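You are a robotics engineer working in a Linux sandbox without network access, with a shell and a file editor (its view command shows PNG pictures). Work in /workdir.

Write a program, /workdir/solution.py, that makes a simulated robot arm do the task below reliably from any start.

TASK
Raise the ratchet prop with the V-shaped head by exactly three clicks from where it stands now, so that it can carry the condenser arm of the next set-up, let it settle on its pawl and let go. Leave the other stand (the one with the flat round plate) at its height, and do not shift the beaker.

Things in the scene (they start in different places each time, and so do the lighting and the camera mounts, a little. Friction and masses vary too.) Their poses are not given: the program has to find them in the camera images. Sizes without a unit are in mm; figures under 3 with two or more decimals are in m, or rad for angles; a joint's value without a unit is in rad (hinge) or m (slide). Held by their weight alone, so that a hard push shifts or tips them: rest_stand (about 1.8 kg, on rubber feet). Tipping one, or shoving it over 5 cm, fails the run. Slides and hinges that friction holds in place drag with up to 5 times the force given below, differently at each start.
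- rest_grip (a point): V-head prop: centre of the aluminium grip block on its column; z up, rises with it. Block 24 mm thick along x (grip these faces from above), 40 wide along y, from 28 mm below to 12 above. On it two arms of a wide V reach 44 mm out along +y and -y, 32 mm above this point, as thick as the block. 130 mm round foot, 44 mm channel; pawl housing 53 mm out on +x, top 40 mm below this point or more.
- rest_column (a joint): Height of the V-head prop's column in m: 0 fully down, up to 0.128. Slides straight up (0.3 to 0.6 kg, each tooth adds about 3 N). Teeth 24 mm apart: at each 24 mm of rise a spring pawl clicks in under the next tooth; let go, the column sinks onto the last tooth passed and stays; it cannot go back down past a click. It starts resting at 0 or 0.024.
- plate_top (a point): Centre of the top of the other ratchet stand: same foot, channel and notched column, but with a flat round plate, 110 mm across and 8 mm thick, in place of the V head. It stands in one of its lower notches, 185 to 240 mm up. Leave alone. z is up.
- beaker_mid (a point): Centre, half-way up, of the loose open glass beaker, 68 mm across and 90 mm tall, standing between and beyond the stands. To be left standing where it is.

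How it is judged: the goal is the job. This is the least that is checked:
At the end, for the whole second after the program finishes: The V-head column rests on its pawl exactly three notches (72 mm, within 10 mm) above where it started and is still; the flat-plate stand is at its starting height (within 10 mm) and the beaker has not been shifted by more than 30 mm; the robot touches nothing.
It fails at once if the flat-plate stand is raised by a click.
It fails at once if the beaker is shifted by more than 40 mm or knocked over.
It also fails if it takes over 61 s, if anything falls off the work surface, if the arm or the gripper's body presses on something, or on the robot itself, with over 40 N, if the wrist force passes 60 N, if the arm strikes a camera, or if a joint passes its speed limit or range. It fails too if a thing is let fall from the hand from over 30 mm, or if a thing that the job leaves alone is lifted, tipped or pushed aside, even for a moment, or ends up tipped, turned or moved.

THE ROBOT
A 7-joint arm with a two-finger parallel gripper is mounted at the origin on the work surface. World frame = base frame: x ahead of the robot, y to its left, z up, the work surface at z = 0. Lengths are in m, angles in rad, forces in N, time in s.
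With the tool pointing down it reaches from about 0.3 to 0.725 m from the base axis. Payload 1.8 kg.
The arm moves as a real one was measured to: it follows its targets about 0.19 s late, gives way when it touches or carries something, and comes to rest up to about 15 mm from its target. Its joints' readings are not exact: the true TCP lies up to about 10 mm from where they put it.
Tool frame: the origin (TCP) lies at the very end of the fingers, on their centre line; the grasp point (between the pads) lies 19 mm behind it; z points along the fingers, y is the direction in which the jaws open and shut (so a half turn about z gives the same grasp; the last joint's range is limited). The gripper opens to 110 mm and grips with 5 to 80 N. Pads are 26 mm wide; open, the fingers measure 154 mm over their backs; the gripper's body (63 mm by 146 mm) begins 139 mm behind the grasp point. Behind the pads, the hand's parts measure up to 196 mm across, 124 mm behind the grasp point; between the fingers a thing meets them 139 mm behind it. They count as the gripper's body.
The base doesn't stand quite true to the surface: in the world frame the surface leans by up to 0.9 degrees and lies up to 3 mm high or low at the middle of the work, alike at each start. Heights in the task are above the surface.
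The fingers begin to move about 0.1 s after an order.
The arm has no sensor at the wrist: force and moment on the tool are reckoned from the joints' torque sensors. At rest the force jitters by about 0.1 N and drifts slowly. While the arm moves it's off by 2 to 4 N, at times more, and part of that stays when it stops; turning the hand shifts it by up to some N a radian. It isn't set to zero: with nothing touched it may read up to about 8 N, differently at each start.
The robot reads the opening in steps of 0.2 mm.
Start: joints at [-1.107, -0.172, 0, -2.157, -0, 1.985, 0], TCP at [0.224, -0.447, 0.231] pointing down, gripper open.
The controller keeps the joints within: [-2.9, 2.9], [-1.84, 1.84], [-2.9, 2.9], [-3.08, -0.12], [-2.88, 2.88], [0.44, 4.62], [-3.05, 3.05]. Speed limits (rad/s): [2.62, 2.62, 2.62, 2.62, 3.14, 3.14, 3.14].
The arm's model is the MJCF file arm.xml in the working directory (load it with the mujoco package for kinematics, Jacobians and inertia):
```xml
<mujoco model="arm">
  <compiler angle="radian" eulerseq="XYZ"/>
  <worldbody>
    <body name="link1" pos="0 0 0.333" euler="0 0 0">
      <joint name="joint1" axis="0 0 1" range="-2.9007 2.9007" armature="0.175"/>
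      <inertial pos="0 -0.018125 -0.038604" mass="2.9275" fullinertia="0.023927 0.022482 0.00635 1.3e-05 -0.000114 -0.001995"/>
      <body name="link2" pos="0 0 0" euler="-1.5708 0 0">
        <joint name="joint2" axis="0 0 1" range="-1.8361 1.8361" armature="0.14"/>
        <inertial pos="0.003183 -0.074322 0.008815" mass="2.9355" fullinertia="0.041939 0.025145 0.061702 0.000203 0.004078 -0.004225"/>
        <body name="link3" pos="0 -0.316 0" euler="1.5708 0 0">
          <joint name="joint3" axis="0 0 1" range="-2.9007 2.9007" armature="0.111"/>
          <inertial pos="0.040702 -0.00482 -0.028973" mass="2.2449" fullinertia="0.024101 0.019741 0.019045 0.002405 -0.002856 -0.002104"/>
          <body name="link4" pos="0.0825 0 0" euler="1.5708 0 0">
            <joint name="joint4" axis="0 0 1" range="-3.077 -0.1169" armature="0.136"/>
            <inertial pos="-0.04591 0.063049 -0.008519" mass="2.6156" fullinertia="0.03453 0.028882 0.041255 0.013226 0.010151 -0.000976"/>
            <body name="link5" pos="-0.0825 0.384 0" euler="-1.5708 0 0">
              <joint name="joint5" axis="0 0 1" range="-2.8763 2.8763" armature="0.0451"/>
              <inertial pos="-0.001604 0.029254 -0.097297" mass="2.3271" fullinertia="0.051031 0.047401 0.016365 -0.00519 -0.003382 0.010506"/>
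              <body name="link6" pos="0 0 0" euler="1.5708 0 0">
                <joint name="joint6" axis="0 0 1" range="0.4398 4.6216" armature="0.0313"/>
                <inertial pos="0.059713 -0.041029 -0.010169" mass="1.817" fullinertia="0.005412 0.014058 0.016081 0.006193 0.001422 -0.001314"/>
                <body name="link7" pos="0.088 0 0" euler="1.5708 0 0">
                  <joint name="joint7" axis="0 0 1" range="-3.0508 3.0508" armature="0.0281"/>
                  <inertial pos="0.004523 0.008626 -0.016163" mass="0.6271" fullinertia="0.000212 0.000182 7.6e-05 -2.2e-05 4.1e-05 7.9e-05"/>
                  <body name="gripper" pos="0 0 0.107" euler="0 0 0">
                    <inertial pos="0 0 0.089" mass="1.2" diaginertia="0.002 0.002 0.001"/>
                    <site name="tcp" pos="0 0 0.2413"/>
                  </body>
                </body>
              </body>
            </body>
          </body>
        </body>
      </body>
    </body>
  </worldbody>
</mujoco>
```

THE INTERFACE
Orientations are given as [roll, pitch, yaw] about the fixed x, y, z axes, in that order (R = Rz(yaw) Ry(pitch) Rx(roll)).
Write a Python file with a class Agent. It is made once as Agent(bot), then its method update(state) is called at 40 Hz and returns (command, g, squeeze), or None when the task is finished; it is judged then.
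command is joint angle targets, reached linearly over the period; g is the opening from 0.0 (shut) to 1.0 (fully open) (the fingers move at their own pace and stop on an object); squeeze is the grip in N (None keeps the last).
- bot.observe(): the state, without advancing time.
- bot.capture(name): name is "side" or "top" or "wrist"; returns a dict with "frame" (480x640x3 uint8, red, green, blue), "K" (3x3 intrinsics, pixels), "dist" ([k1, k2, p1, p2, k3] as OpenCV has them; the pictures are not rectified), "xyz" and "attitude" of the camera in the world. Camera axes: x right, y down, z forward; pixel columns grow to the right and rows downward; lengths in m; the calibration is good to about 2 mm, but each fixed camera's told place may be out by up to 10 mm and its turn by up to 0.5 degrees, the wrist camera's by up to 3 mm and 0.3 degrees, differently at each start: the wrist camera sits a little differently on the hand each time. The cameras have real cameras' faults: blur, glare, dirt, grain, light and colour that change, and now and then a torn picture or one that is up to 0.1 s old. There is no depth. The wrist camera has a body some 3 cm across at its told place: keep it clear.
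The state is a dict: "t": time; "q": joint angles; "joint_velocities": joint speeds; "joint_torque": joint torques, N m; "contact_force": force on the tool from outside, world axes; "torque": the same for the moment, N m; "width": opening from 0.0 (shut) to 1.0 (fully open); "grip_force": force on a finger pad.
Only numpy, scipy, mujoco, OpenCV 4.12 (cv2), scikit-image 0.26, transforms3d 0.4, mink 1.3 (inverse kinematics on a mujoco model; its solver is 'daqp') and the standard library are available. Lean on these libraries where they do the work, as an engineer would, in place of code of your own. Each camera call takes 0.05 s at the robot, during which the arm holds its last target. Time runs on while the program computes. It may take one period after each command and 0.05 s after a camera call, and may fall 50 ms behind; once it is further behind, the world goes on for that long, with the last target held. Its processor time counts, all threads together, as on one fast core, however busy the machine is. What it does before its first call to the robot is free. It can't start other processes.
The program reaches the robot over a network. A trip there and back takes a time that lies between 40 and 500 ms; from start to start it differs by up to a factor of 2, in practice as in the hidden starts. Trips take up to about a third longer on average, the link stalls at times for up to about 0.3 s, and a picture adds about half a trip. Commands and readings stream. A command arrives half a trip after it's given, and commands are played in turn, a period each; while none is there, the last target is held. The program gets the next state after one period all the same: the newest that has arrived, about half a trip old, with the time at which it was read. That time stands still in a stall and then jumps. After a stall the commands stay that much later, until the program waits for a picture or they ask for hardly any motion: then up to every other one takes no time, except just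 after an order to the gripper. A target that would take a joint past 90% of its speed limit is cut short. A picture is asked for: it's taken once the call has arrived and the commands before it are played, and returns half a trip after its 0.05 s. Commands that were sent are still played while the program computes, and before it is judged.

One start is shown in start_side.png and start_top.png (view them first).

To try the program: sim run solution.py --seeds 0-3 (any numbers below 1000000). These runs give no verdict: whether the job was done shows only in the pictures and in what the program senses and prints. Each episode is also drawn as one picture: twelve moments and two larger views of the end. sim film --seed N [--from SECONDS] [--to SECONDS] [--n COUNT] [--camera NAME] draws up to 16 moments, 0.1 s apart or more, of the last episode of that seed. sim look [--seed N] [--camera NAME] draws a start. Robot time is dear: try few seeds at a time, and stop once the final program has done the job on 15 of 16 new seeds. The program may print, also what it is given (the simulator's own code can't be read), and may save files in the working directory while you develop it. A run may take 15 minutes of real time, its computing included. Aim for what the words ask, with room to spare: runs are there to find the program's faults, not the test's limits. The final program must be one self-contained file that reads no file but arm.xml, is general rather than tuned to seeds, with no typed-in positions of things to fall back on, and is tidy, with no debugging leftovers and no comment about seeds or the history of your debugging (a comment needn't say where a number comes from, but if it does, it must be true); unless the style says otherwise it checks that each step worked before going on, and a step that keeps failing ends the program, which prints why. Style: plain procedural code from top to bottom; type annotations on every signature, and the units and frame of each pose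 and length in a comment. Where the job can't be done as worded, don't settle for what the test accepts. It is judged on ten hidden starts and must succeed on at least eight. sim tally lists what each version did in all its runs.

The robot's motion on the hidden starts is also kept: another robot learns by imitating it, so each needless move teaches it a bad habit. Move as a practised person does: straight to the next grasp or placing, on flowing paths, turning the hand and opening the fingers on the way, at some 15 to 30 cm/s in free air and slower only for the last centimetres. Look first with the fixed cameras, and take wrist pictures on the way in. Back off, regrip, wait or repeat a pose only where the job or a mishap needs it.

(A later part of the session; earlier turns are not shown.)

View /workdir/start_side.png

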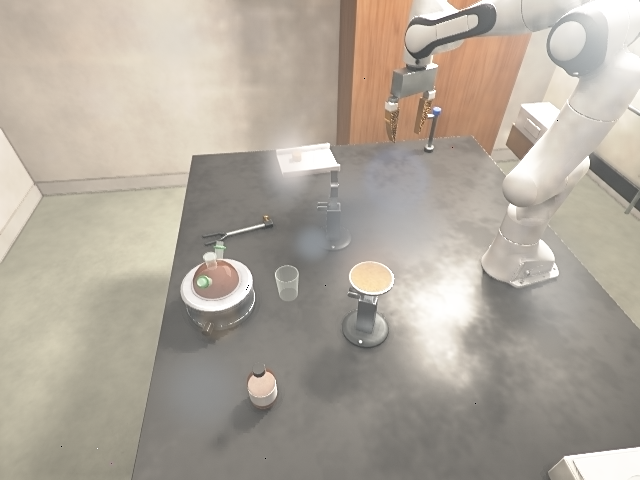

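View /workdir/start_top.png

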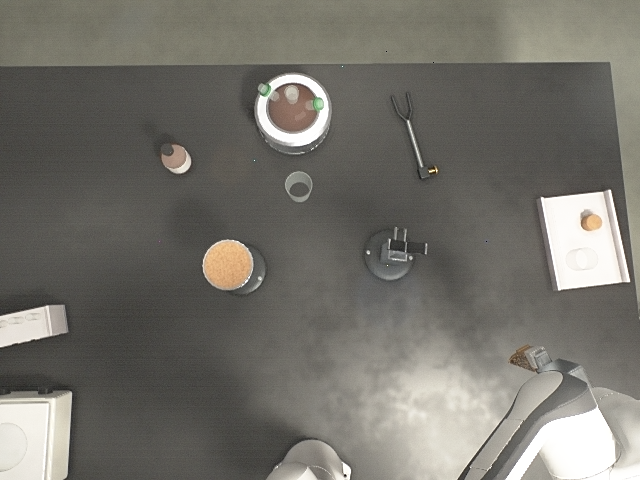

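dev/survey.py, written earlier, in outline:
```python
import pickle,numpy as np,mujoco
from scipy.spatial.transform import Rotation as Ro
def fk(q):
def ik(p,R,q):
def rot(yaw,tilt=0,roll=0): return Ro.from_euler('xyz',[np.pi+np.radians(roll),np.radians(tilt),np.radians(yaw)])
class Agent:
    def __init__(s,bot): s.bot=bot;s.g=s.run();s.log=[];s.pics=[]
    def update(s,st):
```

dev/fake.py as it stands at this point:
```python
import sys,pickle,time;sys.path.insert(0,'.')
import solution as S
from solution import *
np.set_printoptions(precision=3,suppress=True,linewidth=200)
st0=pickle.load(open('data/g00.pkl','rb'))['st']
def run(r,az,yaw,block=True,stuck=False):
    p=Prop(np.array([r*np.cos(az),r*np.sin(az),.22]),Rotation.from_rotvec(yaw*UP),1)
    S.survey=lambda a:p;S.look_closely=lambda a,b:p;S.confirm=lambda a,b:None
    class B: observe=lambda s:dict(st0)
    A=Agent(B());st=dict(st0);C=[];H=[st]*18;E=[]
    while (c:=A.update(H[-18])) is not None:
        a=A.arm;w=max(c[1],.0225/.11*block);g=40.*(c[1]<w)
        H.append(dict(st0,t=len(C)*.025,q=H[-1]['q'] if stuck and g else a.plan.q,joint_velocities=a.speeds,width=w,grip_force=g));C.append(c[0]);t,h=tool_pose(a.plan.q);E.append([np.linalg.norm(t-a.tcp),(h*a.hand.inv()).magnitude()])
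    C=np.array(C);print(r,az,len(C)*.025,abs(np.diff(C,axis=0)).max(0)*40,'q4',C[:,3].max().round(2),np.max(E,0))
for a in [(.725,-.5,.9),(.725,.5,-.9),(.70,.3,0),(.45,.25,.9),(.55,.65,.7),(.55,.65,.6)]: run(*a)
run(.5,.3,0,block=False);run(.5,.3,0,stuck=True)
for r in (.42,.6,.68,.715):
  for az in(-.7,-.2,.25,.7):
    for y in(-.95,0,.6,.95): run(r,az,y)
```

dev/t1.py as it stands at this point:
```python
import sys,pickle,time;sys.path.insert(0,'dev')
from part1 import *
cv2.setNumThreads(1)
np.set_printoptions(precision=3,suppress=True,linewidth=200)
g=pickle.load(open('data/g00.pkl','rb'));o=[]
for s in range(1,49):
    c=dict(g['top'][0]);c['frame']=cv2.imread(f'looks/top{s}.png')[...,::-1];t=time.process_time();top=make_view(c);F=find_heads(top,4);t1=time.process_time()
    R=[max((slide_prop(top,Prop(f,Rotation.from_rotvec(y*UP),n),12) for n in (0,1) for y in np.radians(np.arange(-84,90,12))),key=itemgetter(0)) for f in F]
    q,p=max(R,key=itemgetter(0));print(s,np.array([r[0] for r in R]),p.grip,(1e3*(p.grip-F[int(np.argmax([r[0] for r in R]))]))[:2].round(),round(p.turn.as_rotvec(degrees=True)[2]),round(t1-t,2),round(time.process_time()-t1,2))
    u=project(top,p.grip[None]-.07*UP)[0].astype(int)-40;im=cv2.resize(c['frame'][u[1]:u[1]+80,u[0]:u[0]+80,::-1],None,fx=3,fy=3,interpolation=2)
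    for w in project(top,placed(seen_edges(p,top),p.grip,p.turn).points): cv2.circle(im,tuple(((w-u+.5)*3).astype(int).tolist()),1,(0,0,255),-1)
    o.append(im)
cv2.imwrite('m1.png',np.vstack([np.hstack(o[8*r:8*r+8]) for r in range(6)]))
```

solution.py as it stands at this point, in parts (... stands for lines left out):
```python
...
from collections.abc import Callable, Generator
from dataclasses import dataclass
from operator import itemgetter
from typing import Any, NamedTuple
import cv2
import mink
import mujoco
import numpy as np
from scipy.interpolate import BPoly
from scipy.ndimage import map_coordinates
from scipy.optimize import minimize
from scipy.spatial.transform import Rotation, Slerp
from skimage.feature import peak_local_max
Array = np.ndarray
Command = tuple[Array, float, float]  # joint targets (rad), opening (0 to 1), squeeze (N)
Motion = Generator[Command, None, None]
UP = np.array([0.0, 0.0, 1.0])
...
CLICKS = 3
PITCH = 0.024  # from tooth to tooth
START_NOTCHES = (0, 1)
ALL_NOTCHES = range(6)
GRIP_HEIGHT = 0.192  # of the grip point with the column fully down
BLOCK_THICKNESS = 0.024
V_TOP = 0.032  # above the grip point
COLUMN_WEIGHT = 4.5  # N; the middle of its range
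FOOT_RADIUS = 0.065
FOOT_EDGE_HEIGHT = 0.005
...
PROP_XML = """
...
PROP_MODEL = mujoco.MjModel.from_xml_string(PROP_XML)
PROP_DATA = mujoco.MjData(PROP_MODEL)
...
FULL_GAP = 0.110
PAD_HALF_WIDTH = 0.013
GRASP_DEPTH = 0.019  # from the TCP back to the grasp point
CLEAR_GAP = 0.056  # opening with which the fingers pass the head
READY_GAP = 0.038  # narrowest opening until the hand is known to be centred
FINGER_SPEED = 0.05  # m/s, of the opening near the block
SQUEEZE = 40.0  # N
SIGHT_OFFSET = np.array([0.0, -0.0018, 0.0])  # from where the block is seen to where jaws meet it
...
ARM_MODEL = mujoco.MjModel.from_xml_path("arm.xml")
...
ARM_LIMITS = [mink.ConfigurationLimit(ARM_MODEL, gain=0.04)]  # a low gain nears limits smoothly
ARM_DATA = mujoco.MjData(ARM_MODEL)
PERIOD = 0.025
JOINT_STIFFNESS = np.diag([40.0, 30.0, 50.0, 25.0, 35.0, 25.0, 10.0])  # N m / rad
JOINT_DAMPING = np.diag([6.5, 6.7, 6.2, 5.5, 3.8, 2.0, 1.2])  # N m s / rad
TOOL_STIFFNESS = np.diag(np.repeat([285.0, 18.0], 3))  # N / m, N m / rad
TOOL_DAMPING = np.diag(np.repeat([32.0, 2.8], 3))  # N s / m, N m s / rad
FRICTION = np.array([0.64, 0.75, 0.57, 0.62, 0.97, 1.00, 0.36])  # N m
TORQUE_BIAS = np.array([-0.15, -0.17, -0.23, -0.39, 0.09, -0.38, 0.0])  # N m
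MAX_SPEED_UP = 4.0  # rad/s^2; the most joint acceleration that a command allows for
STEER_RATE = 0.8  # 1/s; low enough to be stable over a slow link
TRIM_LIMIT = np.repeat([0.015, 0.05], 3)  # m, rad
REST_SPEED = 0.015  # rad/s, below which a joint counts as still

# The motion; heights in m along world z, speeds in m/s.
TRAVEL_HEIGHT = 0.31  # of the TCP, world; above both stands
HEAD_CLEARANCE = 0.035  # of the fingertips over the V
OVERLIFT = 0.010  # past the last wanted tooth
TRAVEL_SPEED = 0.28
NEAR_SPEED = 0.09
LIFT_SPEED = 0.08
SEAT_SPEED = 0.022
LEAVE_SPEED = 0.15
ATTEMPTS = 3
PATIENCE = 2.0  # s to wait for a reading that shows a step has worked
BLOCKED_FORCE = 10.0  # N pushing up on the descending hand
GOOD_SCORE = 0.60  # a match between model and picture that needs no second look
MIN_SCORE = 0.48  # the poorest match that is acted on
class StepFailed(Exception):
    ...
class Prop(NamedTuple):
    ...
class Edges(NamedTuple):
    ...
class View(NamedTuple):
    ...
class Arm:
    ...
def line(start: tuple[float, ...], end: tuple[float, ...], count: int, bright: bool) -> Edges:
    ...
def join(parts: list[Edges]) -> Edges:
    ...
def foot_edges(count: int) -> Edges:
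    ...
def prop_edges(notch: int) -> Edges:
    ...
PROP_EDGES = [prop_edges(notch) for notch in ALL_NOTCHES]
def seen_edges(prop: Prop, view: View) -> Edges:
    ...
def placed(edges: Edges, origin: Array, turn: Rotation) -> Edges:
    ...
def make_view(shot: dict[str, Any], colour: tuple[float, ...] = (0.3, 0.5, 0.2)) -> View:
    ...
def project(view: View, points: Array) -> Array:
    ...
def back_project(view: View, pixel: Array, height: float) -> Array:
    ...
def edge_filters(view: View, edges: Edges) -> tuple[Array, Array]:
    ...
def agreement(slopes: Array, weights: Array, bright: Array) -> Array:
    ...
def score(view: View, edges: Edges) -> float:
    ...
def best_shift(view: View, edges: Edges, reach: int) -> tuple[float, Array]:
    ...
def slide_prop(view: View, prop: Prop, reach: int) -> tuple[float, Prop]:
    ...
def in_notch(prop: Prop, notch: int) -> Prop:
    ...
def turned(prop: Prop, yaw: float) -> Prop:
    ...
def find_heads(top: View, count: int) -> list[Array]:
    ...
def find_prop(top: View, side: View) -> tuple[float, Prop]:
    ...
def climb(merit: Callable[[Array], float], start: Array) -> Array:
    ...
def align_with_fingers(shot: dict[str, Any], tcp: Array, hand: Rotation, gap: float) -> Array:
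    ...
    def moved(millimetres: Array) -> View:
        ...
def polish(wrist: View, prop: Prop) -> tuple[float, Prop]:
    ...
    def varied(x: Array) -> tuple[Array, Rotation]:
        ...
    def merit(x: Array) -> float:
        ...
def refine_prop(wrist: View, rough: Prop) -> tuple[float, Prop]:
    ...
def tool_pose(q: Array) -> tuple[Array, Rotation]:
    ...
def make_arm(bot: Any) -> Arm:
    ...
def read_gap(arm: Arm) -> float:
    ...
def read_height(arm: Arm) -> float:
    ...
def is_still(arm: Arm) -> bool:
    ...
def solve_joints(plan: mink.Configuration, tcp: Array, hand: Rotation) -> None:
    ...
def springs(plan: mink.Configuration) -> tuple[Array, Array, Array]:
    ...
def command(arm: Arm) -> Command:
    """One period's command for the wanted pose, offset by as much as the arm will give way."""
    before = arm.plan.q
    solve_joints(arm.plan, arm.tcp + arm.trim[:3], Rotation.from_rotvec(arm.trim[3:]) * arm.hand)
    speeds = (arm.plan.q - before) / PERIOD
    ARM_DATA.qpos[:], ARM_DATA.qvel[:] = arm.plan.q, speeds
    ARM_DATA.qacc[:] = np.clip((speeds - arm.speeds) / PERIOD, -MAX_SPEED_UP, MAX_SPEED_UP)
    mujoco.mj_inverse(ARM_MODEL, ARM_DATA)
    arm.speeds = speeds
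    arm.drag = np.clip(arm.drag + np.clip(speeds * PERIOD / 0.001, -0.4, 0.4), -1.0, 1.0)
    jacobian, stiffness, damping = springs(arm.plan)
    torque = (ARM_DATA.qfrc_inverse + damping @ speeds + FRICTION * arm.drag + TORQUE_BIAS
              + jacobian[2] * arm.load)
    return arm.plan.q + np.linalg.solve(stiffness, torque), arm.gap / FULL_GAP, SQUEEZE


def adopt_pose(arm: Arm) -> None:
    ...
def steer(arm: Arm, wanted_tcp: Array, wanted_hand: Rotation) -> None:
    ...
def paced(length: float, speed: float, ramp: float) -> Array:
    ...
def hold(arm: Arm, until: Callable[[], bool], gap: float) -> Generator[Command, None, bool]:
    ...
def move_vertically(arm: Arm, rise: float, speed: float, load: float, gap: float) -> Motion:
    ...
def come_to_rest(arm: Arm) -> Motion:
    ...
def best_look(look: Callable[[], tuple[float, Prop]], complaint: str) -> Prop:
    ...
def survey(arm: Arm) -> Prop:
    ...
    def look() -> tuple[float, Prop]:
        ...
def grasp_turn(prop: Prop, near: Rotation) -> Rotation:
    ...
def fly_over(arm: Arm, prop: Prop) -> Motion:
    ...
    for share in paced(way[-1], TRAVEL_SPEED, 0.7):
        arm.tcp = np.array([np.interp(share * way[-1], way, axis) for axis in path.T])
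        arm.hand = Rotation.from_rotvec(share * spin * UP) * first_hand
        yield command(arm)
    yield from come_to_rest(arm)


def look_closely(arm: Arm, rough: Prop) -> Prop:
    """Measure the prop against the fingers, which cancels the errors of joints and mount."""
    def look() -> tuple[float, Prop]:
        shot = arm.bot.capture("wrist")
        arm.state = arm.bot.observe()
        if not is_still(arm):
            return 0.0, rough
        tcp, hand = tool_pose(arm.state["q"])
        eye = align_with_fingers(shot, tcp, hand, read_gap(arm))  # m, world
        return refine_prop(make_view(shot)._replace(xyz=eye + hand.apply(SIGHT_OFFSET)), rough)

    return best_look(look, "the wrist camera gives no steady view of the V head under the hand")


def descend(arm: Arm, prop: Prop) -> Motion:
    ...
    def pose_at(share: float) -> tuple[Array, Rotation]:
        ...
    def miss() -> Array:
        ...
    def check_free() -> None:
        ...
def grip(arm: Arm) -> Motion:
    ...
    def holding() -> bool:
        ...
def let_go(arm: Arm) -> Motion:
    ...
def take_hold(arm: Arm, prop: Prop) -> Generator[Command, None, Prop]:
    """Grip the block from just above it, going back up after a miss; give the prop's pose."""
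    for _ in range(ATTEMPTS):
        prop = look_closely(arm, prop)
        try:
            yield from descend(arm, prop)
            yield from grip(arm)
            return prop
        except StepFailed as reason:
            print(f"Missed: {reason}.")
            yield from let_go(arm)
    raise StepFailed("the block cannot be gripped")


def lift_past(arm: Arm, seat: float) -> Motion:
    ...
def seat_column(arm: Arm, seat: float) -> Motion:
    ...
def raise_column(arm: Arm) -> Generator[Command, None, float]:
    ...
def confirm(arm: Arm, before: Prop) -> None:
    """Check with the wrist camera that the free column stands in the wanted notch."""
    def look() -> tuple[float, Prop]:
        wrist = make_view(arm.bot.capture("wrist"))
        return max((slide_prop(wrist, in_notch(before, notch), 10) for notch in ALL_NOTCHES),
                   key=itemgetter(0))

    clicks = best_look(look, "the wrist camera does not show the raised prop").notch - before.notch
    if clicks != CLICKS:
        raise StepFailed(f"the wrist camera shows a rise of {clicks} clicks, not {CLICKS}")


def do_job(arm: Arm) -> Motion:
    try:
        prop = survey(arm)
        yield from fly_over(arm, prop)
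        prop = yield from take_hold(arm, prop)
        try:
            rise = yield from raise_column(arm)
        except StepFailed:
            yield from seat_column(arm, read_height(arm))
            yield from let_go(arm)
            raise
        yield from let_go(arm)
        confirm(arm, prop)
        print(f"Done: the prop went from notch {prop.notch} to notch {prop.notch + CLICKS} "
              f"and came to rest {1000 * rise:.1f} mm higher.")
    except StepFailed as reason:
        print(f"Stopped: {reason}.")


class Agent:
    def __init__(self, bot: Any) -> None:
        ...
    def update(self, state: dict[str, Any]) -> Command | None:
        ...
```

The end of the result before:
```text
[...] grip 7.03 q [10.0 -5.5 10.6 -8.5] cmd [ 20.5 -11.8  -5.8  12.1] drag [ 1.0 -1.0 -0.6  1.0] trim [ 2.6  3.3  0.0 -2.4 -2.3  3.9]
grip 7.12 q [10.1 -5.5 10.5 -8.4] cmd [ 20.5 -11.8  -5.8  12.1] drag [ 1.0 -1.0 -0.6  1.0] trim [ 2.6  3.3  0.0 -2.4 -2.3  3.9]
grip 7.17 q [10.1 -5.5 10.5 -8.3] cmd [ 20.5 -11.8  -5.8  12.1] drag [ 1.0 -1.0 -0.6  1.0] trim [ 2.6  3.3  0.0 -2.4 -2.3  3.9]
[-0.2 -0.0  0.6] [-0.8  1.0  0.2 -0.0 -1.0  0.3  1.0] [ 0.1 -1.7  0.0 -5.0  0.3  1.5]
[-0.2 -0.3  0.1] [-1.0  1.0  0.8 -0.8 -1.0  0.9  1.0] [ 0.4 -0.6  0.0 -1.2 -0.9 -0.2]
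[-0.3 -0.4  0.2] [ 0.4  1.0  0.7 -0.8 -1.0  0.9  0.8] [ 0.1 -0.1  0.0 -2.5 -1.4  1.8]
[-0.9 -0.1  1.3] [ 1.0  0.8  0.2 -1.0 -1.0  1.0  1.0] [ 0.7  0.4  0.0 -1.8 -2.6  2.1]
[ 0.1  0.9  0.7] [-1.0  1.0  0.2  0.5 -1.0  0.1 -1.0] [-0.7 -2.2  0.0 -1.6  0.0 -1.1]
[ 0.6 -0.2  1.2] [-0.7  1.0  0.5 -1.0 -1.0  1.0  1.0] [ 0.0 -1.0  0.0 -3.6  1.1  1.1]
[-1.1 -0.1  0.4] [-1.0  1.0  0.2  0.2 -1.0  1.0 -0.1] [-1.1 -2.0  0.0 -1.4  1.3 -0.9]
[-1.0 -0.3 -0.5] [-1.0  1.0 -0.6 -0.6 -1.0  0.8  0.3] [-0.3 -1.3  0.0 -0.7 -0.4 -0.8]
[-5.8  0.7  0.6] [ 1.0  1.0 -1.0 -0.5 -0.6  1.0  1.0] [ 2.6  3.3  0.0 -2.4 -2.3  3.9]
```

```bash
cd /workdir; cat > dev/a9.py <<'E'
import sys,glob;sys.path.insert(0,'dev')
from survey import *
from scipy.optimize import least_squares
from multiprocessing import Pool
np.set_printoptions(precision=2,suppress=True,linewidth=200,floatmode='fixed',sign=' ')
m.opt.gravity[:]=0;m.opt.timestep=.004;m.opt.integrator=3;m.dof_solimp[:,:2]=.999;m.dof_solref[:,0]=.008;m.dof_damping[:]=[6.5,6.7,6.2,5.5,3.8,2,1.2]
kx=np.repeat([285,18],3);dx=np.repeat([32,2.8],3);kq=np.array([40,30,50,25,35,25,10])
def fit(f):
    L,P,R=pickle.load(open(f,'rb'));S=[]
    for ph in(('fly_over',),('descend','grip')):
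        l=[x for x in L if x[0] in ph and x[1]['width']>.27][1:];e=[x[3]['q'] for x in P if x[1]=='look_closely'][0] if len(ph)==1 else None
        S.append((np.array([x[1]['t'] for x in l]),np.array([x[1]['q'] for x in l]),np.array([x[2][0] for x in l]),e))
    x0=np.r_[.64,.75,.57,.62,.97,1,.36,-.15,-.17,-.23,-.39,.09,-.38,0,np.ones(10)*.43]
    def res(x):
        m.dof_frictionloss[:]=abs(x[:7]);b=x[7:14];o=[];J=np.zeros((6,7))
        for k,(T,Q,C,qe) in enumerate(S):
            n=np.arange(len(T))*.025;t=np.median(T-n)+n+np.interp(n,np.linspace(0,n[-1],5),x[14+5*k:19+5*k]);ts=np.arange(T[0],T[-1]+.7,.004)
            U=np.array([np.interp(ts,t,c) for c in C.T]).T;d.qpos[:]=Q[0];d.qvel[:]=0;mujoco.mj_forward(m,d);r=[]
            for u in U:
                r.append(d.qpos.copy());mujoco.mj_jacSite(m,d,J[:3],J[3:],0);E=u-d.qpos
                d.qfrc_applied[:]=kq*E+J.T@(kx*(J@E)-dx*(J@d.qvel))-b;mujoco.mj_step(m,d)
            o.append((np.array([np.interp(T,ts,c) for c in np.array(r).T]).T-Q)*(.2,1)[k])
            if qe is not None:o.append(np.tile(r[-1]-qe,(10,1)))
        return np.r_[np.vstack(o).ravel()*1e3,(x-x0)*8]
    s=least_squares(res,x0,lambda x:((np.array([res(y) for y in x+.01*np.eye(24)])-res(x))/.01).T,max_nfev=15)
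    return s.x[:7],s.x[7:14],s.fun.std().round(2)
with Pool(4) as P: r=P.map(fit,sorted(glob.glob('data/r*'))[2:])
for x in r: print(*x)
print(np.median([x[0] for x in r],0),np.median([x[1] for x in r],0))
E
OMP_NUM_THREADS=1 python dev/a9.py
```

```text
[ 0.90  0.76  0.45  0.70  1.17  0.95  0.37] [-0.12 -0.15 -0.17 -0.24 -0.16 -0.29 -0.03] 1.49
[ 1.00  0.86  0.57  0.76  1.09  1.03  0.36] [ 0.02 -0.15 -0.25 -0.28 -0.03 -0.41  0.00] 0.78
[ 0.87  0.85  0.47  0.80  1.08  1.04  0.33] [ 0.17 -0.14 -0.33 -0.26 -0.04 -0.42 -0.04] 1.02
[ 0.49  0.74  0.60  0.67  0.95  1.09  0.40] [ 0.02 -0.27 -0.31 -0.25  0.04 -0.31 -0.02] 0.82
[ 0.64  0.71  0.60  0.66  1.06  1.07  0.46] [-0.37  0.09 -0.26 -0.51 -0.03 -0.47  0.04] 1.89
[ 0.96  0.74  0.48  0.66  1.21  1.02  0.37] [-0.03 -0.16 -0.17 -0.41 -0.17 -0.35 -0.03] 0.84
[ 1.03  0.89  0.54  0.71  1.14  1.04  0.36] [-0.35 -0.09 -0.22 -0.38 -0.10 -0.43 -0.00] 0.56
[ 0.85  0.39  0.56 -0.47  1.07  1.12  0.37] [-0.45  0.43 -0.36 -0.56 -0.01 -0.44  0.00] 1.35
[ 0.18  0.70  0.35  0.59  1.04  1.09  0.32] [ 0.23 -0.20 -0.08 -0.19  0.20 -0.21 -0.01] 1.03
[ 0.87  0.74  0.54  0.67  1.08  1.04  0.37] [-0.03 -0.15 -0.25 -0.28 -0.03 -0.41 -0.01]
```

```bash
cd /workdir; cat > dev/cl.py <<'E'
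import sys,pickle,types,io,contextlib,numpy as np,mujoco
from multiprocessing import Pool
from scipy.spatial.transform import Rotation
np.set_printoptions(precision=1,suppress=True,linewidth=200,floatmode='fixed')
src=open('solution.py').read();st0=pickle.load(open('data/g00.pkl','rb'))['st']
m=mujoco.MjModel.from_xml_path('arm.xml');d=mujoco.MjData(m)
m.opt.gravity[:]=0;m.opt.timestep=.005;m.opt.integrator=3;m.dof_solimp[:,:2]=.999;m.dof_solref[:,0]=.01;m.dof_damping[:]=[6.5,6.7,6.2,5.5,3.8,2,1.2]
kx=np.repeat([285,18],3);dx=np.repeat([32,2.8],3);kq=np.array([40,30,50,25,35,25,10])
def test(v):
    eps,f1,rate,f3=v
    S=types.ModuleType('S');sys.modules['S']=S;exec(src.replace('PERIOD / 0.001','PERIOD / EPS'),S.__dict__)
    S.EPS=np.array([eps,.001,.001,.001,.001,.001,.001]);S.FRICTION[0]=f1;S.FRICTION[2]=f3;S.STEER_RATE=rate;out=[]
    for k in range(60):
        g=np.random.default_rng(k);m.dof_frictionloss[:]=np.array([0,.76,.52,.68,1.08,1.04,.37])*g.uniform(.88,1.12,7);m.dof_frictionloss[0]=g.uniform(.25,1.05)
        b=np.array([-.08,-.15,-.25,-.33,0,-.38,0])+g.normal(size=7)*[.15,.07,.07,.1,.08,.07,.02]
        P=np.array([g.uniform(.45,.6),g.choice([-1,1])*g.uniform(.12,.33),.2]);p=S.Prop(P,Rotation.from_euler('z',g.uniform(-.9,.9)),0)
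        p2=S.Prop(P+g.normal(size=3)*[.006,.006,.003],Rotation.from_rotvec(g.normal(size=3)*[.008,.008,.02])*p.turn,0)
        a=S.make_arm(types.SimpleNamespace(observe=lambda:st0));d.qpos[:]=st0['q'];d.qvel[:]=0;d.time=0;mujoco.mj_forward(m,d);n=g.integers(12,28);H=[st0]*n;J=np.zeros((6,7))
        def step(c):
            for _ in range(5):
                mujoco.mj_jacSite(m,d,J[:3],J[3:],0);E=c[0]-d.qpos;d.qfrc_applied[:]=kq*E+J.T@(kx*(J@E)-dx*(J@d.qvel))-b;mujoco.mj_step(m,d)
            H.append(dict(st0,t=d.time,q=d.qpos.copy(),joint_velocities=d.qvel.copy(),width=c[1]));a.state=H[-n]
        for c in S.fly_over(a,p): step(c)
        for _ in range(n+15): step(c)
        t=d.time;bad=0
        try:
            for c in S.descend(a,p2): step(c)
        except S.StepFailed: bad=1
        for c in S.grip(a):
            step(c)
            if c[1]==0:break
        out.append([*abs(a.hand.inv().apply(d.site_xpos[0]-a.tcp))[:2]*1e3,d.time-t,bad])
    o=np.array(out);return v,o[:,:3].mean(0),np.percentile(o[:,:3],90,axis=0),o[:,:3].max(0),o[:,3].sum()
V=[(e,f,r,f3) for f3 in(.57,1e-3) for e in(.001,.003,.006) for f in(.45,.64) for r in(.5,.8)]
with Pool(4) as P:
    for r in P.map(test,V): print(*r)
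E
OMP_NUM_THREADS=1 python dev/cl.py
```

```text
(0.001, 0.45, 0.5, 0.57) [0.5 0.4 2.1] [1.3 0.8 2.1] [1.6 1.0 2.9] 0.0
(0.001, 0.45, 0.8, 0.57) [0.4 0.3 2.1] [0.8 0.6 2.1] [1.2 1.3 2.2] 0.0
(0.001, 0.64, 0.5, 0.57) [0.6 0.5 2.1] [1.2 0.9 2.1] [1.8 1.9 2.7] 0.0
(0.001, 0.64, 0.8, 0.57) [0.6 0.4 2.1] [1.1 0.8 2.1] [2.5 2.3 2.2] 0.0
(0.003, 0.45, 0.5, 0.57) [0.6 0.4 2.1] [1.2 0.8 2.2] [1.9 1.2 2.9] 0.0
(0.003, 0.45, 0.8, 0.57) [0.4 0.3 2.1] [0.9 0.6 2.1] [1.5 1.1 2.2] 0.0
(0.003, 0.64, 0.5, 0.57) [0.6 0.4 2.1] [1.2 0.8 2.1] [2.0 1.0 3.6] 0.0
(0.003, 0.64, 0.8, 0.57) [0.5 0.3 2.1] [1.1 0.8 2.1] [2.0 1.1 3.0] 0.0
(0.006, 0.45, 0.5, 0.57) [0.6 0.5 2.2] [1.4 0.8 2.3] [2.0 1.1 3.5] 0.0
(0.006, 0.45, 0.8, 0.57) [0.4 0.4 2.1] [1.0 0.7 2.1] [1.8 1.4 2.9] 0.0
(0.006, 0.64, 0.5, 0.57) [0.7 0.5 2.2] [1.4 0.9 2.2] [2.4 1.3 3.7] 0.0
(0.006, 0.64, 0.8, 0.57) [0.5 0.3 2.1] [1.1 0.8 2.1] [1.7 0.9 3.6] 0.0
(0.001, 0.45, 0.5, 0.001) [0.6 0.4 2.1] [1.3 0.8 2.1] [1.7 1.0 2.9] 0.0
(0.001, 0.45, 0.8, 0.001) [0.4 0.3 2.1] [0.9 0.6 2.1] [1.6 1.3 2.3] 0.0
(0.001, 0.64, 0.5, 0.001) [0.6 0.4 2.1] [1.2 0.9 2.1] [1.8 2.0 2.8] 0.0
(0.001, 0.64, 0.8, 0.001) [0.6 0.4 2.1] [1.2 1.1 2.1] [2.5 2.3 2.2] 0.0
(0.003, 0.45, 0.5, 0.001) [0.6 0.4 2.1] [1.5 0.8 2.2] [1.7 1.2 2.9] 0.0
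(0.003, 0.45, 0.8, 0.001) [0.4 0.3 2.1] [1.0 0.6 2.1] [1.6 1.1 2.3] 0.0
(0.003, 0.64, 0.5, 0.001) [0.6 0.4 2.1] [1.2 0.9 2.2] [1.9 1.2 2.9] 0.0
(0.003, 0.64, 0.8, 0.001) [0.5 0.4 2.1] [1.1 0.8 2.1] [1.8 1.2 2.6] 0.0
(0.006, 0.45, 0.5, 0.001) [0.6 0.5 2.2] [1.6 0.8 2.4] [1.7 1.1 3.5] 0.0
(0.006, 0.45, 0.8, 0.001) [0.5 0.4 2.1] [1.1 0.7 2.2] [1.6 1.4 2.9] 0.0
(0.006, 0.64, 0.5, 0.001) [0.7 0.4 2.2] [1.3 0.9 2.5] [2.4 1.2 3.7] 0.0
(0.006, 0.64, 0.8, 0.001) [0.6 0.3 2.1] [1.1 0.8 2.2] [1.7 1.0 3.5] 0.0
```

```bash
cd /workdir; python - <<'E'
s=open('solution.py').read()
def rep(a,b):
    global s
    assert s.count(a)==1,a
    s=s.replace(a,b)
rep('''FRICTION = np.array([0.64, 0.75, 0.57, 0.62, 0.97, 1.00, 0.36])  # N m
''','''FRICTION = np.array([0.45, 0.75, 0.50, 0.62, 0.97, 1.00, 0.36])  # N m; too much makes the arm hunt
DRAG_TRAVEL = 0.001 * np.array([3, 1, 1, 1, 1, 1, 1])  # rad over which the offset for it builds up
''')
rep('PERIOD / 0.001','PERIOD / DRAG_TRAVEL')
rep('''        return max((slide_prop(wrist, in_notch(before, notch), 10) for notch in ALL_NOTCHES),
                   key=itemgetter(0))

    clicks = best_look(look, "the wrist camera does not show the raised prop").notch - before.notch
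''','''        return max((polish(wrist, slide_prop(wrist, in_notch(before, notch), 10)[1])
                    for notch in ALL_NOTCHES), key=itemgetter(0))

    after = best_look(look, "the wrist camera does not show the raised prop")
    clicks = round((after.grip[2] - before.grip[2]) / PITCH)
''')
rep('that the free column stands in the wanted notch','that the free head stands the wanted clicks higher')
open('solution.py','w').write(s)
import pickle,glob
from solution import *
for f in sorted(glob.glob('data/r*')):
    L,P,R=pickle.load(open(f,'rb'));g,r,n=R['look_closely'];p=Prop(g,Rotation.from_rotvec(r),n);w=make_view(P[-1][2])
    print(n,[(round(q,2),a.notch,round((a.grip-g)[2]*1e3)) for q,a in sorted([polish(w,slide_prop(w,in_notch(p,k),10)[1]) for k in range(6)],key=itemgetter(0))[:-3:-1]])
E
awk 'length>100' solution.py; python dev/fake.py | grep -c Done; sed -n 1,135p solution.py
```

```text
0 [(np.float64(0.78), 3, 70), (np.float64(0.63), 4, 98)]
1 [(np.float64(0.76), 4, 69), (np.float64(0.52), 3, 43)]
0 [(np.float64(0.78), 3, 75), (np.float64(0.77), 4, 88)]
0 [(np.float64(0.74), 3, 71), (np.float64(0.57), 4, 95)]
1 [(np.float64(0.79), 4, 68), (np.float64(0.56), 3, 43)]
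1 [(np.float64(0.72), 4, 73), (np.float64(0.59), 5, 99)]
1 [(np.float64(0.8), 4, 72), (np.float64(0.58), 5, 100)]
1 [(np.float64(0.74), 4, 69), (np.float64(0.59), 3, 41)]
1 [(np.float64(0.74), 4, 72), (np.float64(0.63), 3, 39)]
1 [(np.float64(0.77), 4, 70), (np.float64(0.75), 5, 84)]
0 [(np.float64(0.75), 3, 76), (np.float64(0.63), 4, 101)]
70
"""Raise the V-head ratchet prop by three clicks, seat it on its pawl and let go.

The prop is found by fitting a wire model of its edges to the two fixed cameras' pictures and
then to a wrist picture taken just above it. The hand grips the block, lifts it to between the
third and fourth tooth, lowers it until the pawl takes the weight, and withdraws.

Units are m, rad, N and s unless a comment says otherwise. Frames:
  world: the robot's base frame, z up.
  tool:  origin at the TCP, z along the fingers, y along the jaws' travel.
  prop:  origin under the middle of the foot, z up the column, x towards the pawl housing.
"""
from collections.abc import Callable, Generator
from dataclasses import dataclass
from operator import itemgetter
from typing import Any, NamedTuple

import cv2
import mink
import mujoco
import numpy as np
from scipy.interpolate import BPoly
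from scipy.ndimage import map_coordinates
from scipy.optimize import minimize
from scipy.spatial.transform import Rotation, Slerp
from skimage.feature import peak_local_max

Array = np.ndarray
Command = tuple[Array, float, float]  # joint targets (rad), opening (0 to 1), squeeze (N)
Motion = Generator[Command, None, None]
UP = np.array([0.0, 0.0, 1.0])

# The prop; lengths in m, prop frame.
CLICKS = 3
PITCH = 0.024  # from tooth to tooth
START_NOTCHES = (0, 1)
ALL_NOTCHES = range(6)
GRIP_HEIGHT = 0.192  # of the grip point with the column fully down
BLOCK_THICKNESS = 0.024
V_TOP = 0.032  # above the grip point
COLUMN_WEIGHT = 4.5  # N; the middle of its range
FOOT_RADIUS = 0.065
FOOT_EDGE_HEIGHT = 0.005
# Slightly undersized solids, which decide what edges a camera cannot see.
PROP_XML = """
<mujoco><worldbody>
  <geom type="box" pos="0 0 0.070" size="0.021 0.021 0.064"/>
  <geom type="box" pos="0.037 0 0.138" size="0.016 0.012 0.004"/>
  <body pos="0 0 0.192">
    <joint type="slide" axis="0 0 1"/>
    <geom type="box" pos="0 0 -0.090" size="0.009 0.009 0.065"/>
    <geom type="box" pos="0 0 -0.009" size="0.0115 0.0195 0.019"/>
    <geom type="box" pos="0 0.021 0.018" euler="25 0 0" size="0.0115 0.022 0.003"/>
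    <geom type="box" pos="0 -0.021 0.018" euler="-25 0 0" size="0.0115 0.022 0.003"/>
  </body>
</worldbody></mujoco>"""
PROP_MODEL = mujoco.MjModel.from_xml_string(PROP_XML)
PROP_DATA = mujoco.MjData(PROP_MODEL)

# The gripper; lengths in m, tool frame.
FULL_GAP = 0.110
PAD_HALF_WIDTH = 0.013
GRASP_DEPTH = 0.019  # from the TCP back to the grasp point
CLEAR_GAP = 0.056  # opening with which the fingers pass the head
READY_GAP = 0.038  # narrowest opening until the hand is known to be centred
FINGER_SPEED = 0.05  # m/s, of the opening near the block
SQUEEZE = 40.0  # N
SIGHT_OFFSET = np.array([0.0, -0.0018, 0.0])  # from where the block is seen to where jaws meet it

# The arm, taken as springs and dampers at the joints and at the TCP, with dry joint friction.
ARM_MODEL = mujoco.MjModel.from_xml_path("arm.xml")
ARM_MODEL.opt.gravity[:] = 0.0  # the robot's controller carries the arm's own weight
ARM_MODEL.joint("joint4").range[1] = -0.75  # keeps the elbow bent: at full reach the hand leans
ARM_LIMITS = [mink.ConfigurationLimit(ARM_MODEL, gain=0.04)]  # a low gain nears limits smoothly
ARM_DATA = mujoco.MjData(ARM_MODEL)
PERIOD = 0.025
JOINT_STIFFNESS = np.diag([40.0, 30.0, 50.0, 25.0, 35.0, 25.0, 10.0])  # N m / rad
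JOINT_DAMPING = np.diag([6.5, 6.7, 6.2, 5.5, 3.8, 2.0, 1.2])  # N m s / rad
TOOL_STIFFNESS = np.diag(np.repeat([285.0, 18.0], 3))  # N / m, N m / rad
TOOL_DAMPING = np.diag(np.repeat([32.0, 2.8], 3))  # N s / m, N m s / rad
FRICTION = np.array([0.45, 0.75, 0.50, 0.62, 0.97, 1.00, 0.36])  # N m; too much makes the arm hunt
DRAG_TRAVEL = 0.001 * np.array([3, 1, 1, 1, 1, 1, 1])  # rad over which the offset for it builds up
TORQUE_BIAS = np.array([-0.15, -0.17, -0.23, -0.39, 0.09, -0.38, 0.0])  # N m
MAX_SPEED_UP = 4.0  # rad/s^2; the most joint acceleration that a command allows for
STEER_RATE = 0.8  # 1/s; low enough to be stable over a slow link
TRIM_LIMIT = np.repeat([0.015, 0.05], 3)  # m, rad
REST_SPEED = 0.015  # rad/s, below which a joint counts as still

# The motion; heights in m along world z, speeds in m/s.
TRAVEL_HEIGHT = 0.31  # of the TCP, world; above both stands
HEAD_CLEARANCE = 0.035  # of the fingertips over the V
OVERLIFT = 0.010  # past the last wanted tooth
TRAVEL_SPEED = 0.28
NEAR_SPEED = 0.09
LIFT_SPEED = 0.08
SEAT_SPEED = 0.022
LEAVE_SPEED = 0.15

ATTEMPTS = 3
PATIENCE = 2.0  # s to wait for a reading that shows a step has worked
BLOCKED_FORCE = 10.0  # N pushing up on the descending hand
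GOOD_SCORE = 0.60  # a match between model and picture that needs no second look
MIN_SCORE = 0.48  # the poorest match that is acted on


class StepFailed(Exception):
    """A step did not work; the message says why."""


class Prop(NamedTuple):
    grip: Array  # grip point, m, world
    turn: Rotation  # prop frame to world
    notch: int  # teeth by which the column stands above fully down


class Edges(NamedTuple):
    points: Array  # (n, 3) samples along the edges, m, in the frame their maker names
    tangents: Array  # (n, 3) unit directions of the edges, same frame
    bright: Array  # (n,) True for a thin bright line, False for an outline


class View(NamedTuple):
    xyz: Array  # camera's place, m, world
    axes: Array  # rotation matrix, camera frame to world
    intrinsics: Array  # pixels
    distortion: Array
    slopes: Array  # (rows, columns, 5) derivatives of the picture: x, y, xx, xy, yy


@dataclass
class Arm:
    bot: Any
    state: dict[str, Any]  # newest reading
    plan: mink.Configuration  # the joints as they should be
    tcp: Array  # wanted TCP, m, world
    hand: Rotation  # wanted turn, tool frame to world
```

```bash
cd /workdir; python - <<'E'
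s=open('solution.py').read()
a='''        yield from let_go(arm)
        confirm(arm, prop)
        print(f"Done: the prop went from notch {prop.notch} to notch {prop.notch + CLICKS} "
              f"and came to rest {1000 * rise:.1f} mm higher.")
'''
assert a in s
s=s.replace(a,'''        print(f"The pawl bears the column {1000 * rise:.1f} mm above where it stood.")
        yield from let_go(arm)
        confirm(arm, prop)
        print(f"Done: the prop went from notch {prop.notch} to notch {prop.notch + CLICKS}.")
''')
open('solution.py','w').write(s)
E
md5sum solution.py; for r in 2000-2003 2004-2007 2008-2011 2012-2015; do sim run solution.py --seeds $r > /tmp/o; grep -v -e drawn -e printed: /tmp/o | sed 's/(forces smoothed.*limit)//' | tee -a /tmp/final; [ $(grep -c Done: /tmp/o) = 4 ] || break; done
```

```text
cded4b99f446ad92376dde014375bef7  solution.py
seed 2000: ran (12.47 s, 0.45 s of it while the program computed)
  peaks : {'wrist_N': 8.6, 'joint_speed': 0.27}
    The pawl bears the column 71.6 mm above where it stood.
    Done: the prop went from notch 0 to notch 3.
seed 2001: ran (13.78 s, 0.47 s of it while the program computed)
  peaks : {'wrist_N': 10.1, 'joint_speed': 0.4}
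    The pawl bears the column 71.9 mm above where it stood.
    Done: the prop went from notch 1 to notch 4.
seed 2002: ran (13.37 s, 0.41 s of it while the program computed)
  peaks : {'wrist_N': 8.26, 'joint_speed': 0.22}
    The pawl bears the column 71.9 mm above where it stood.
    Done: the prop went from notch 1 to notch 4.
seed 2003: ran (12.62 s, 0.44 s of it while the program computed)
  peaks : {'wrist_N': 9.6, 'joint_speed': 0.3}
    The pawl bears the column 72.1 mm above where it stood.
    Done: the prop went from notch 1 to notch 4.
4 run
seed 2004: ran (13.37 s, 0.48 s of it while the program computed)
  peaks : {'wrist_N': 7.67, 'joint_speed': 0.24}
    The pawl bears the column 71.9 mm above where it stood.
    Done: the prop went from notch 1 to notch 4.
seed 2005: ran (14.49 s, 0.47 s of it while the program computed)
  peaks : {'wrist_N': 8.61, 'joint_speed': 0.33}
    The pawl bears the column 71.8 mm above where it stood.
    Done: the prop went from notch 0 to notch 3.
seed 2006: ran (17.12 s, 0.5 s of it while the program computed)
  peaks : {'wrist_N': 10.05, 'joint_speed': 0.29}
    The pawl bears the column 72.0 mm above where it stood.
    Done: the prop went from notch 1 to notch 4.
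seed 2007: ran (13.62 s, 0.52 s of it while the program computed)
  peaks : {'wrist_N': 8.07, 'joint_speed': 0.28}
    The pawl bears the column 71.5 mm above where it stood.
    Done: the prop went from notch 0 to notch 3.
4 run
seed 2008: ran (14.67 s, 0.43 s of it while the program computed)
  peaks : {'wrist_N': 9.64, 'joint_speed': 0.28}
    The pawl bears the column 71.9 mm above where it stood.
    Done: the prop went from notch 1 to notch 4.
seed 2009: ran (14.91 s, 0.46 s of it while the program computed)
  peaks : {'wrist_N': 7.95, 'joint_speed': 0.3}
    The pawl bears the column 71.7 mm above where it stood.
    Done: the prop went from notch 0 to notch 3.
seed 2010: ran (13.89 s, 0.43 s of it while the program computed)
  peaks : {'wrist_N': 8.85, 'joint_speed': 0.27}
    The pawl bears the column 71.8 mm above where it stood.
    Done: the prop went from notch 1 to notch 4.
seed 2011: ran (12.67 s, 0.46 s of it while the program computed)
  peaks : {'wrist_N': 9.91, 'joint_speed': 0.38}
    The pawl bears the column 71.8 mm above where it stood.
    Done: the prop went from notch 1 to notch 4.
4 run
seed 2012: ran (13.03 s, 0.48 s of it while the program computed)
  peaks : {'wrist_N': 7.8, 'joint_speed': 0.27}
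    The pawl bears the column 71.6 mm above where it stood.
    Done: the prop went from notch 0 to notch 3.
seed 2013: ran (12.92 s, 0.43 s of it while the program computed)
  peaks : {'wrist_N': 9.24, 'joint_speed': 0.38}
    The pawl bears the column 71.9 mm above where it stood.
    Stopped: the wrist camera shows a rise of 4 clicks, not 3.
seed 2014: ran (15.05 s, 0.45 s of it while the program computed)
  peaks : {'wrist_N': 6.87, 'joint_speed': 0.29}
    The pawl bears the column 71.6 mm above where it stood.
    Done: the prop went from notch 1 to notch 4.
seed 2015: ran (13.8 s, 0.43 s of it while the program computed)
  peaks : {'wrist_N': 6.78, 'joint_speed': 0.26}
    The pawl bears the column 71.8 mm above where it stood.
    Done: the prop went from notch 1 to notch 4.
4 run
```

```bash
cd /workdir; a=$(sim film --seed 2013 --from 0 --to 12.9 --n 2 --camera side | awk '{print $NF}'); cp $a m3.png; python - <<'E'
import cv2,glob,numpy as np
a=cv2.imread('m3.png');print(a.shape);cv2.imwrite('m3.png',cv2.resize(a,None,fx=1900/a.shape[1],fy=1900/a.shape[1],interpolation=2))
F=sorted(glob.glob('pics/film_*_20??.png'),key=lambda f:f[-8:]);o=[]
for f in F:
    a=cv2.imread(f);c=lambda r,k:cv2.resize(a[225*r+20:225*r+195,300*k+70:300*k+235],(230,244),interpolation=2)
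    t=np.hstack([c(0,0),c(2,3),a[760:1004,220:400]]);cv2.putText(t,f[-8:-4],(3,15),0,.5,(0,255,255));o.append(t)
o+=[o[0]*0]*2
cv2.imwrite('m1.png',np.vstack([np.hstack(o[i:i+3]) for i in range(0,18,3)]))
E
sim tally
```

View /workdir/m3.png

View /workdir/m1.png

```text
(450, 1200, 3)
version 1, dev/grab.py: 1 runs, on seeds 1; peak wrist force 0 N, highest fall 0 mm, largest shift of a thing to be left alone 0 mm
version 2, dev/survey.py: 1 runs, on seeds 1; peak wrist force 3 N, highest fall 0 mm, largest shift of a thing to be left alone 0 mm
version 3, dev/run.py: 2 runs, on seeds 3-4; peak wrist force 9 N, highest fall 0 mm, largest shift of a thing to be left alone 0 mm
version 4, dev/run.py: 4 runs, on seeds 7-10; peak wrist force 11 N, highest fall 0 mm, largest shift of a thing to be left alone 0 mm
version 5, dev/run.py: 4 runs, on seeds 22,31,35,41; peak wrist force 11 N, highest fall 0 mm, largest shift of a thing to be left alone 0 mm
version 6, solution.py: 8 runs, on seeds 1000-1007; peak wrist force 11 N, highest fall 0 mm, largest shift of a thing to be left alone 0 mm
version 7, dev/run.py: 1 runs, on seeds 1004; peak wrist force 8 N, highest fall 0 mm, largest shift of a thing to be left alone 0 mm
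version 8, solution.py as it stands: 16 runs, on seeds 2000-2015; peak wrist force 10 N, highest fall 0 mm, largest shift of a thing to be left alone 0 mm
```

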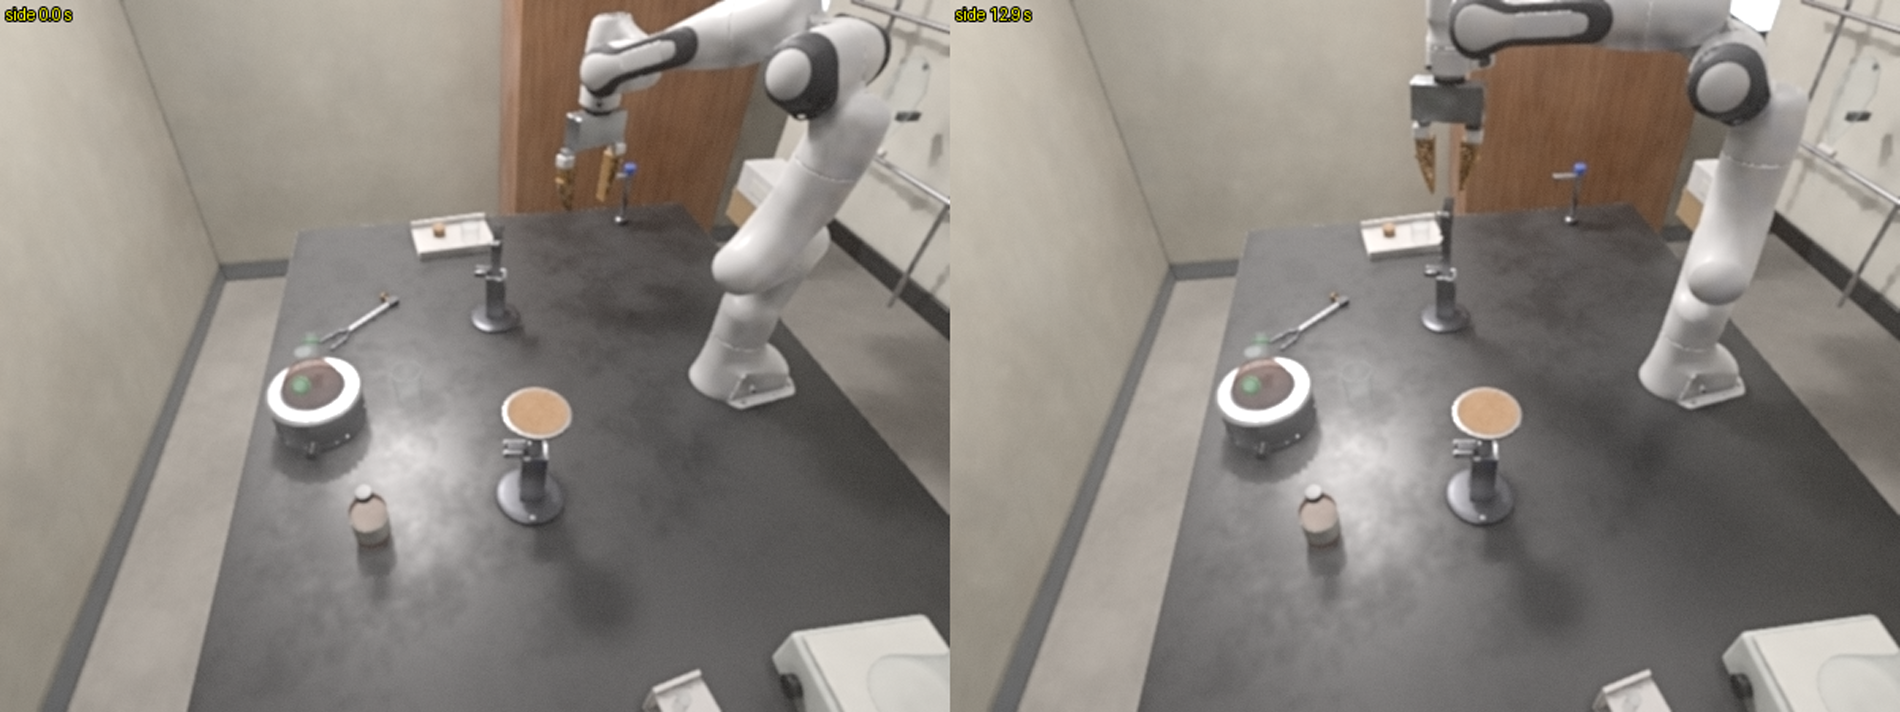

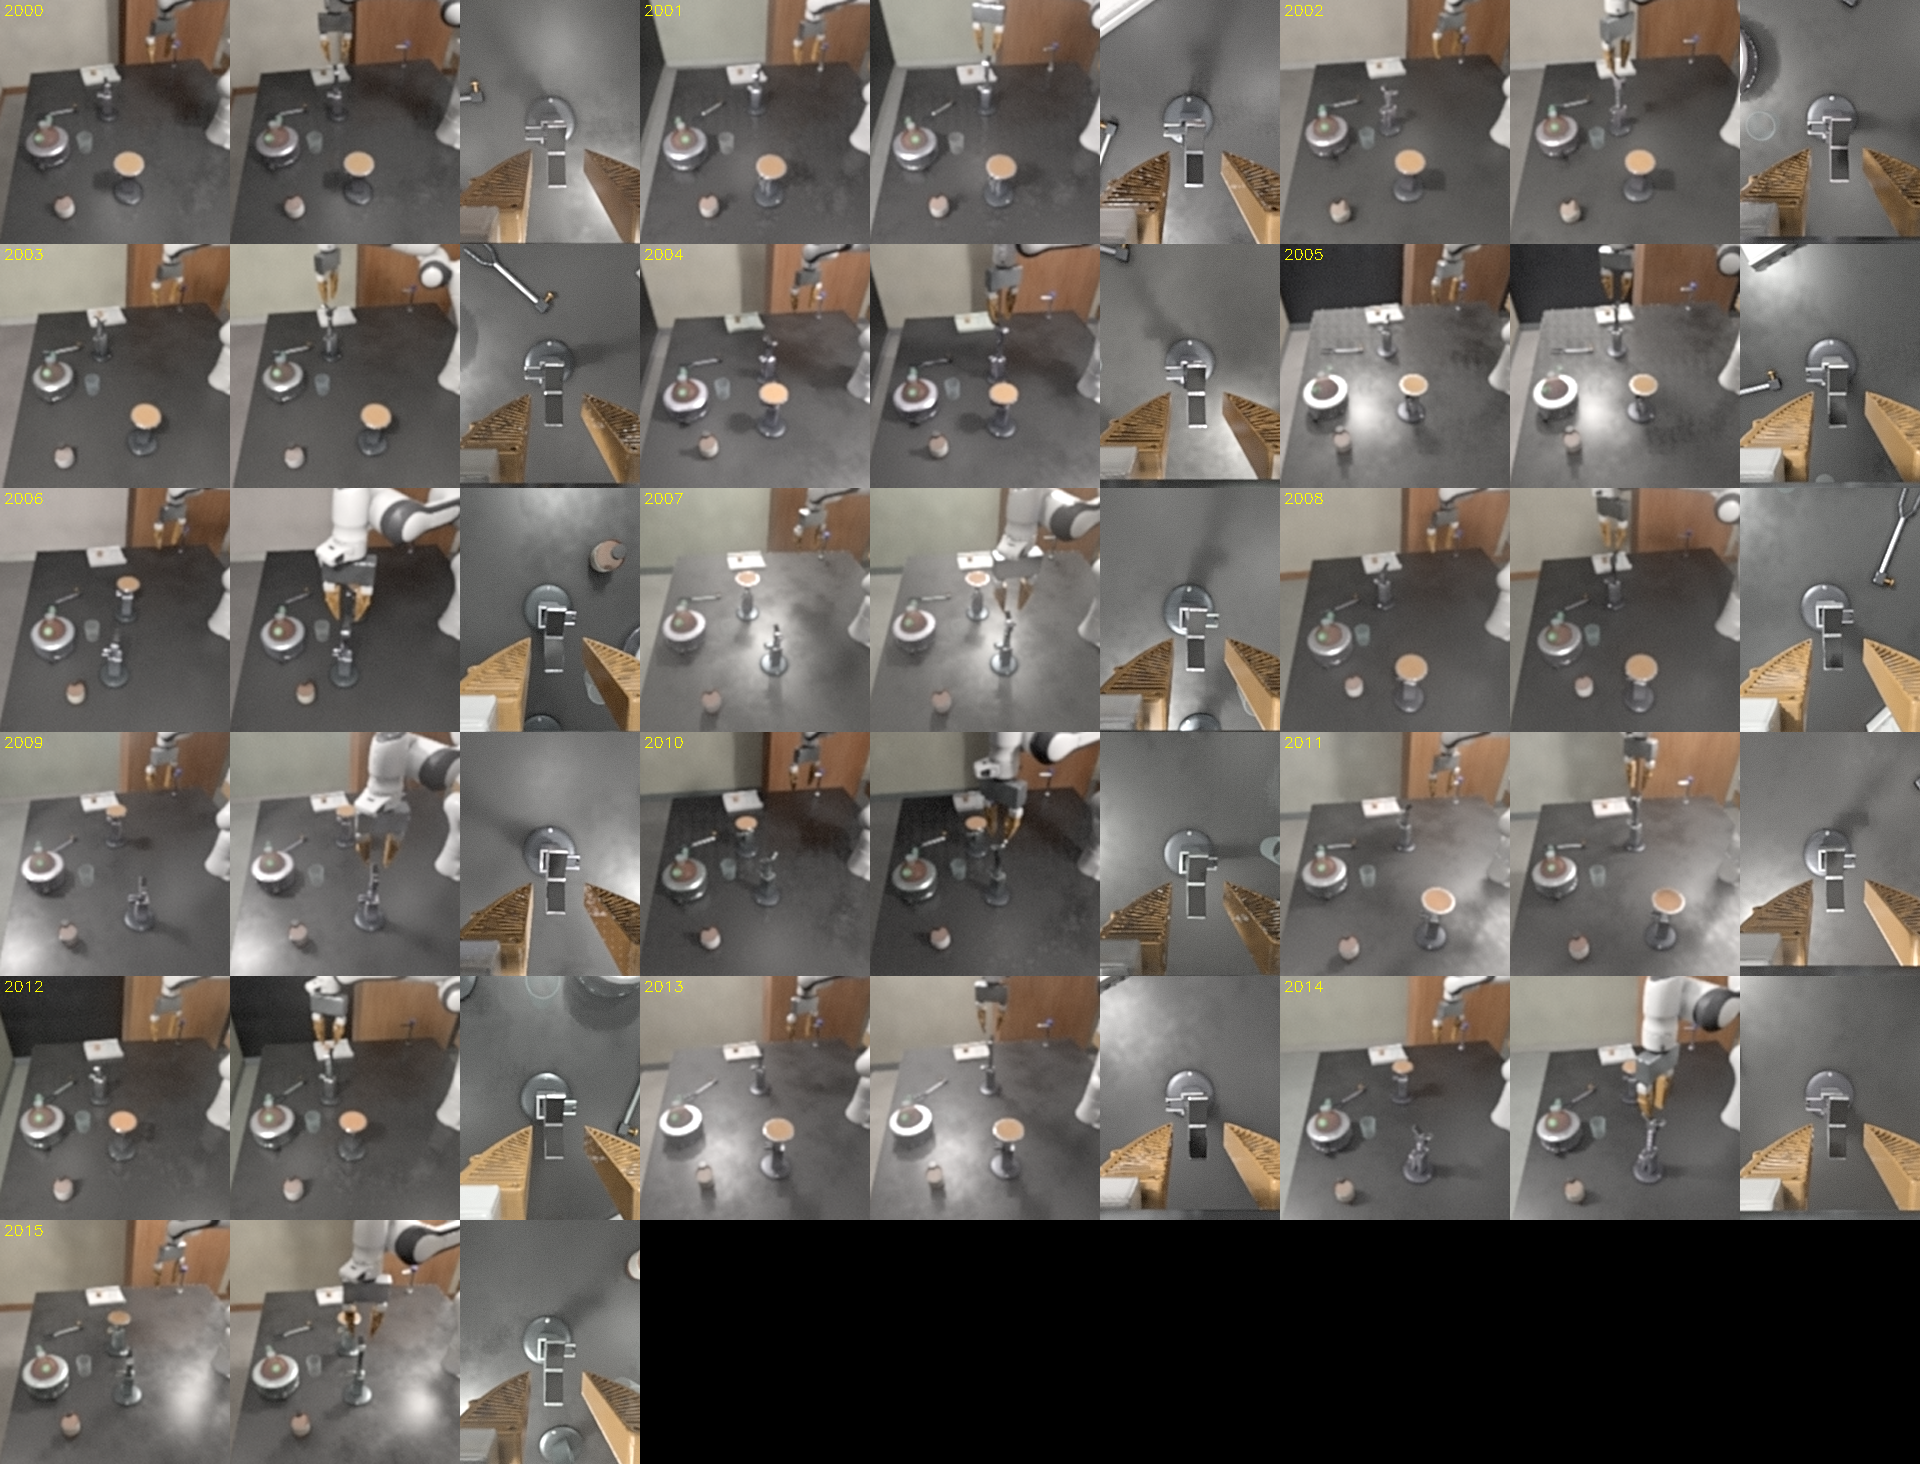

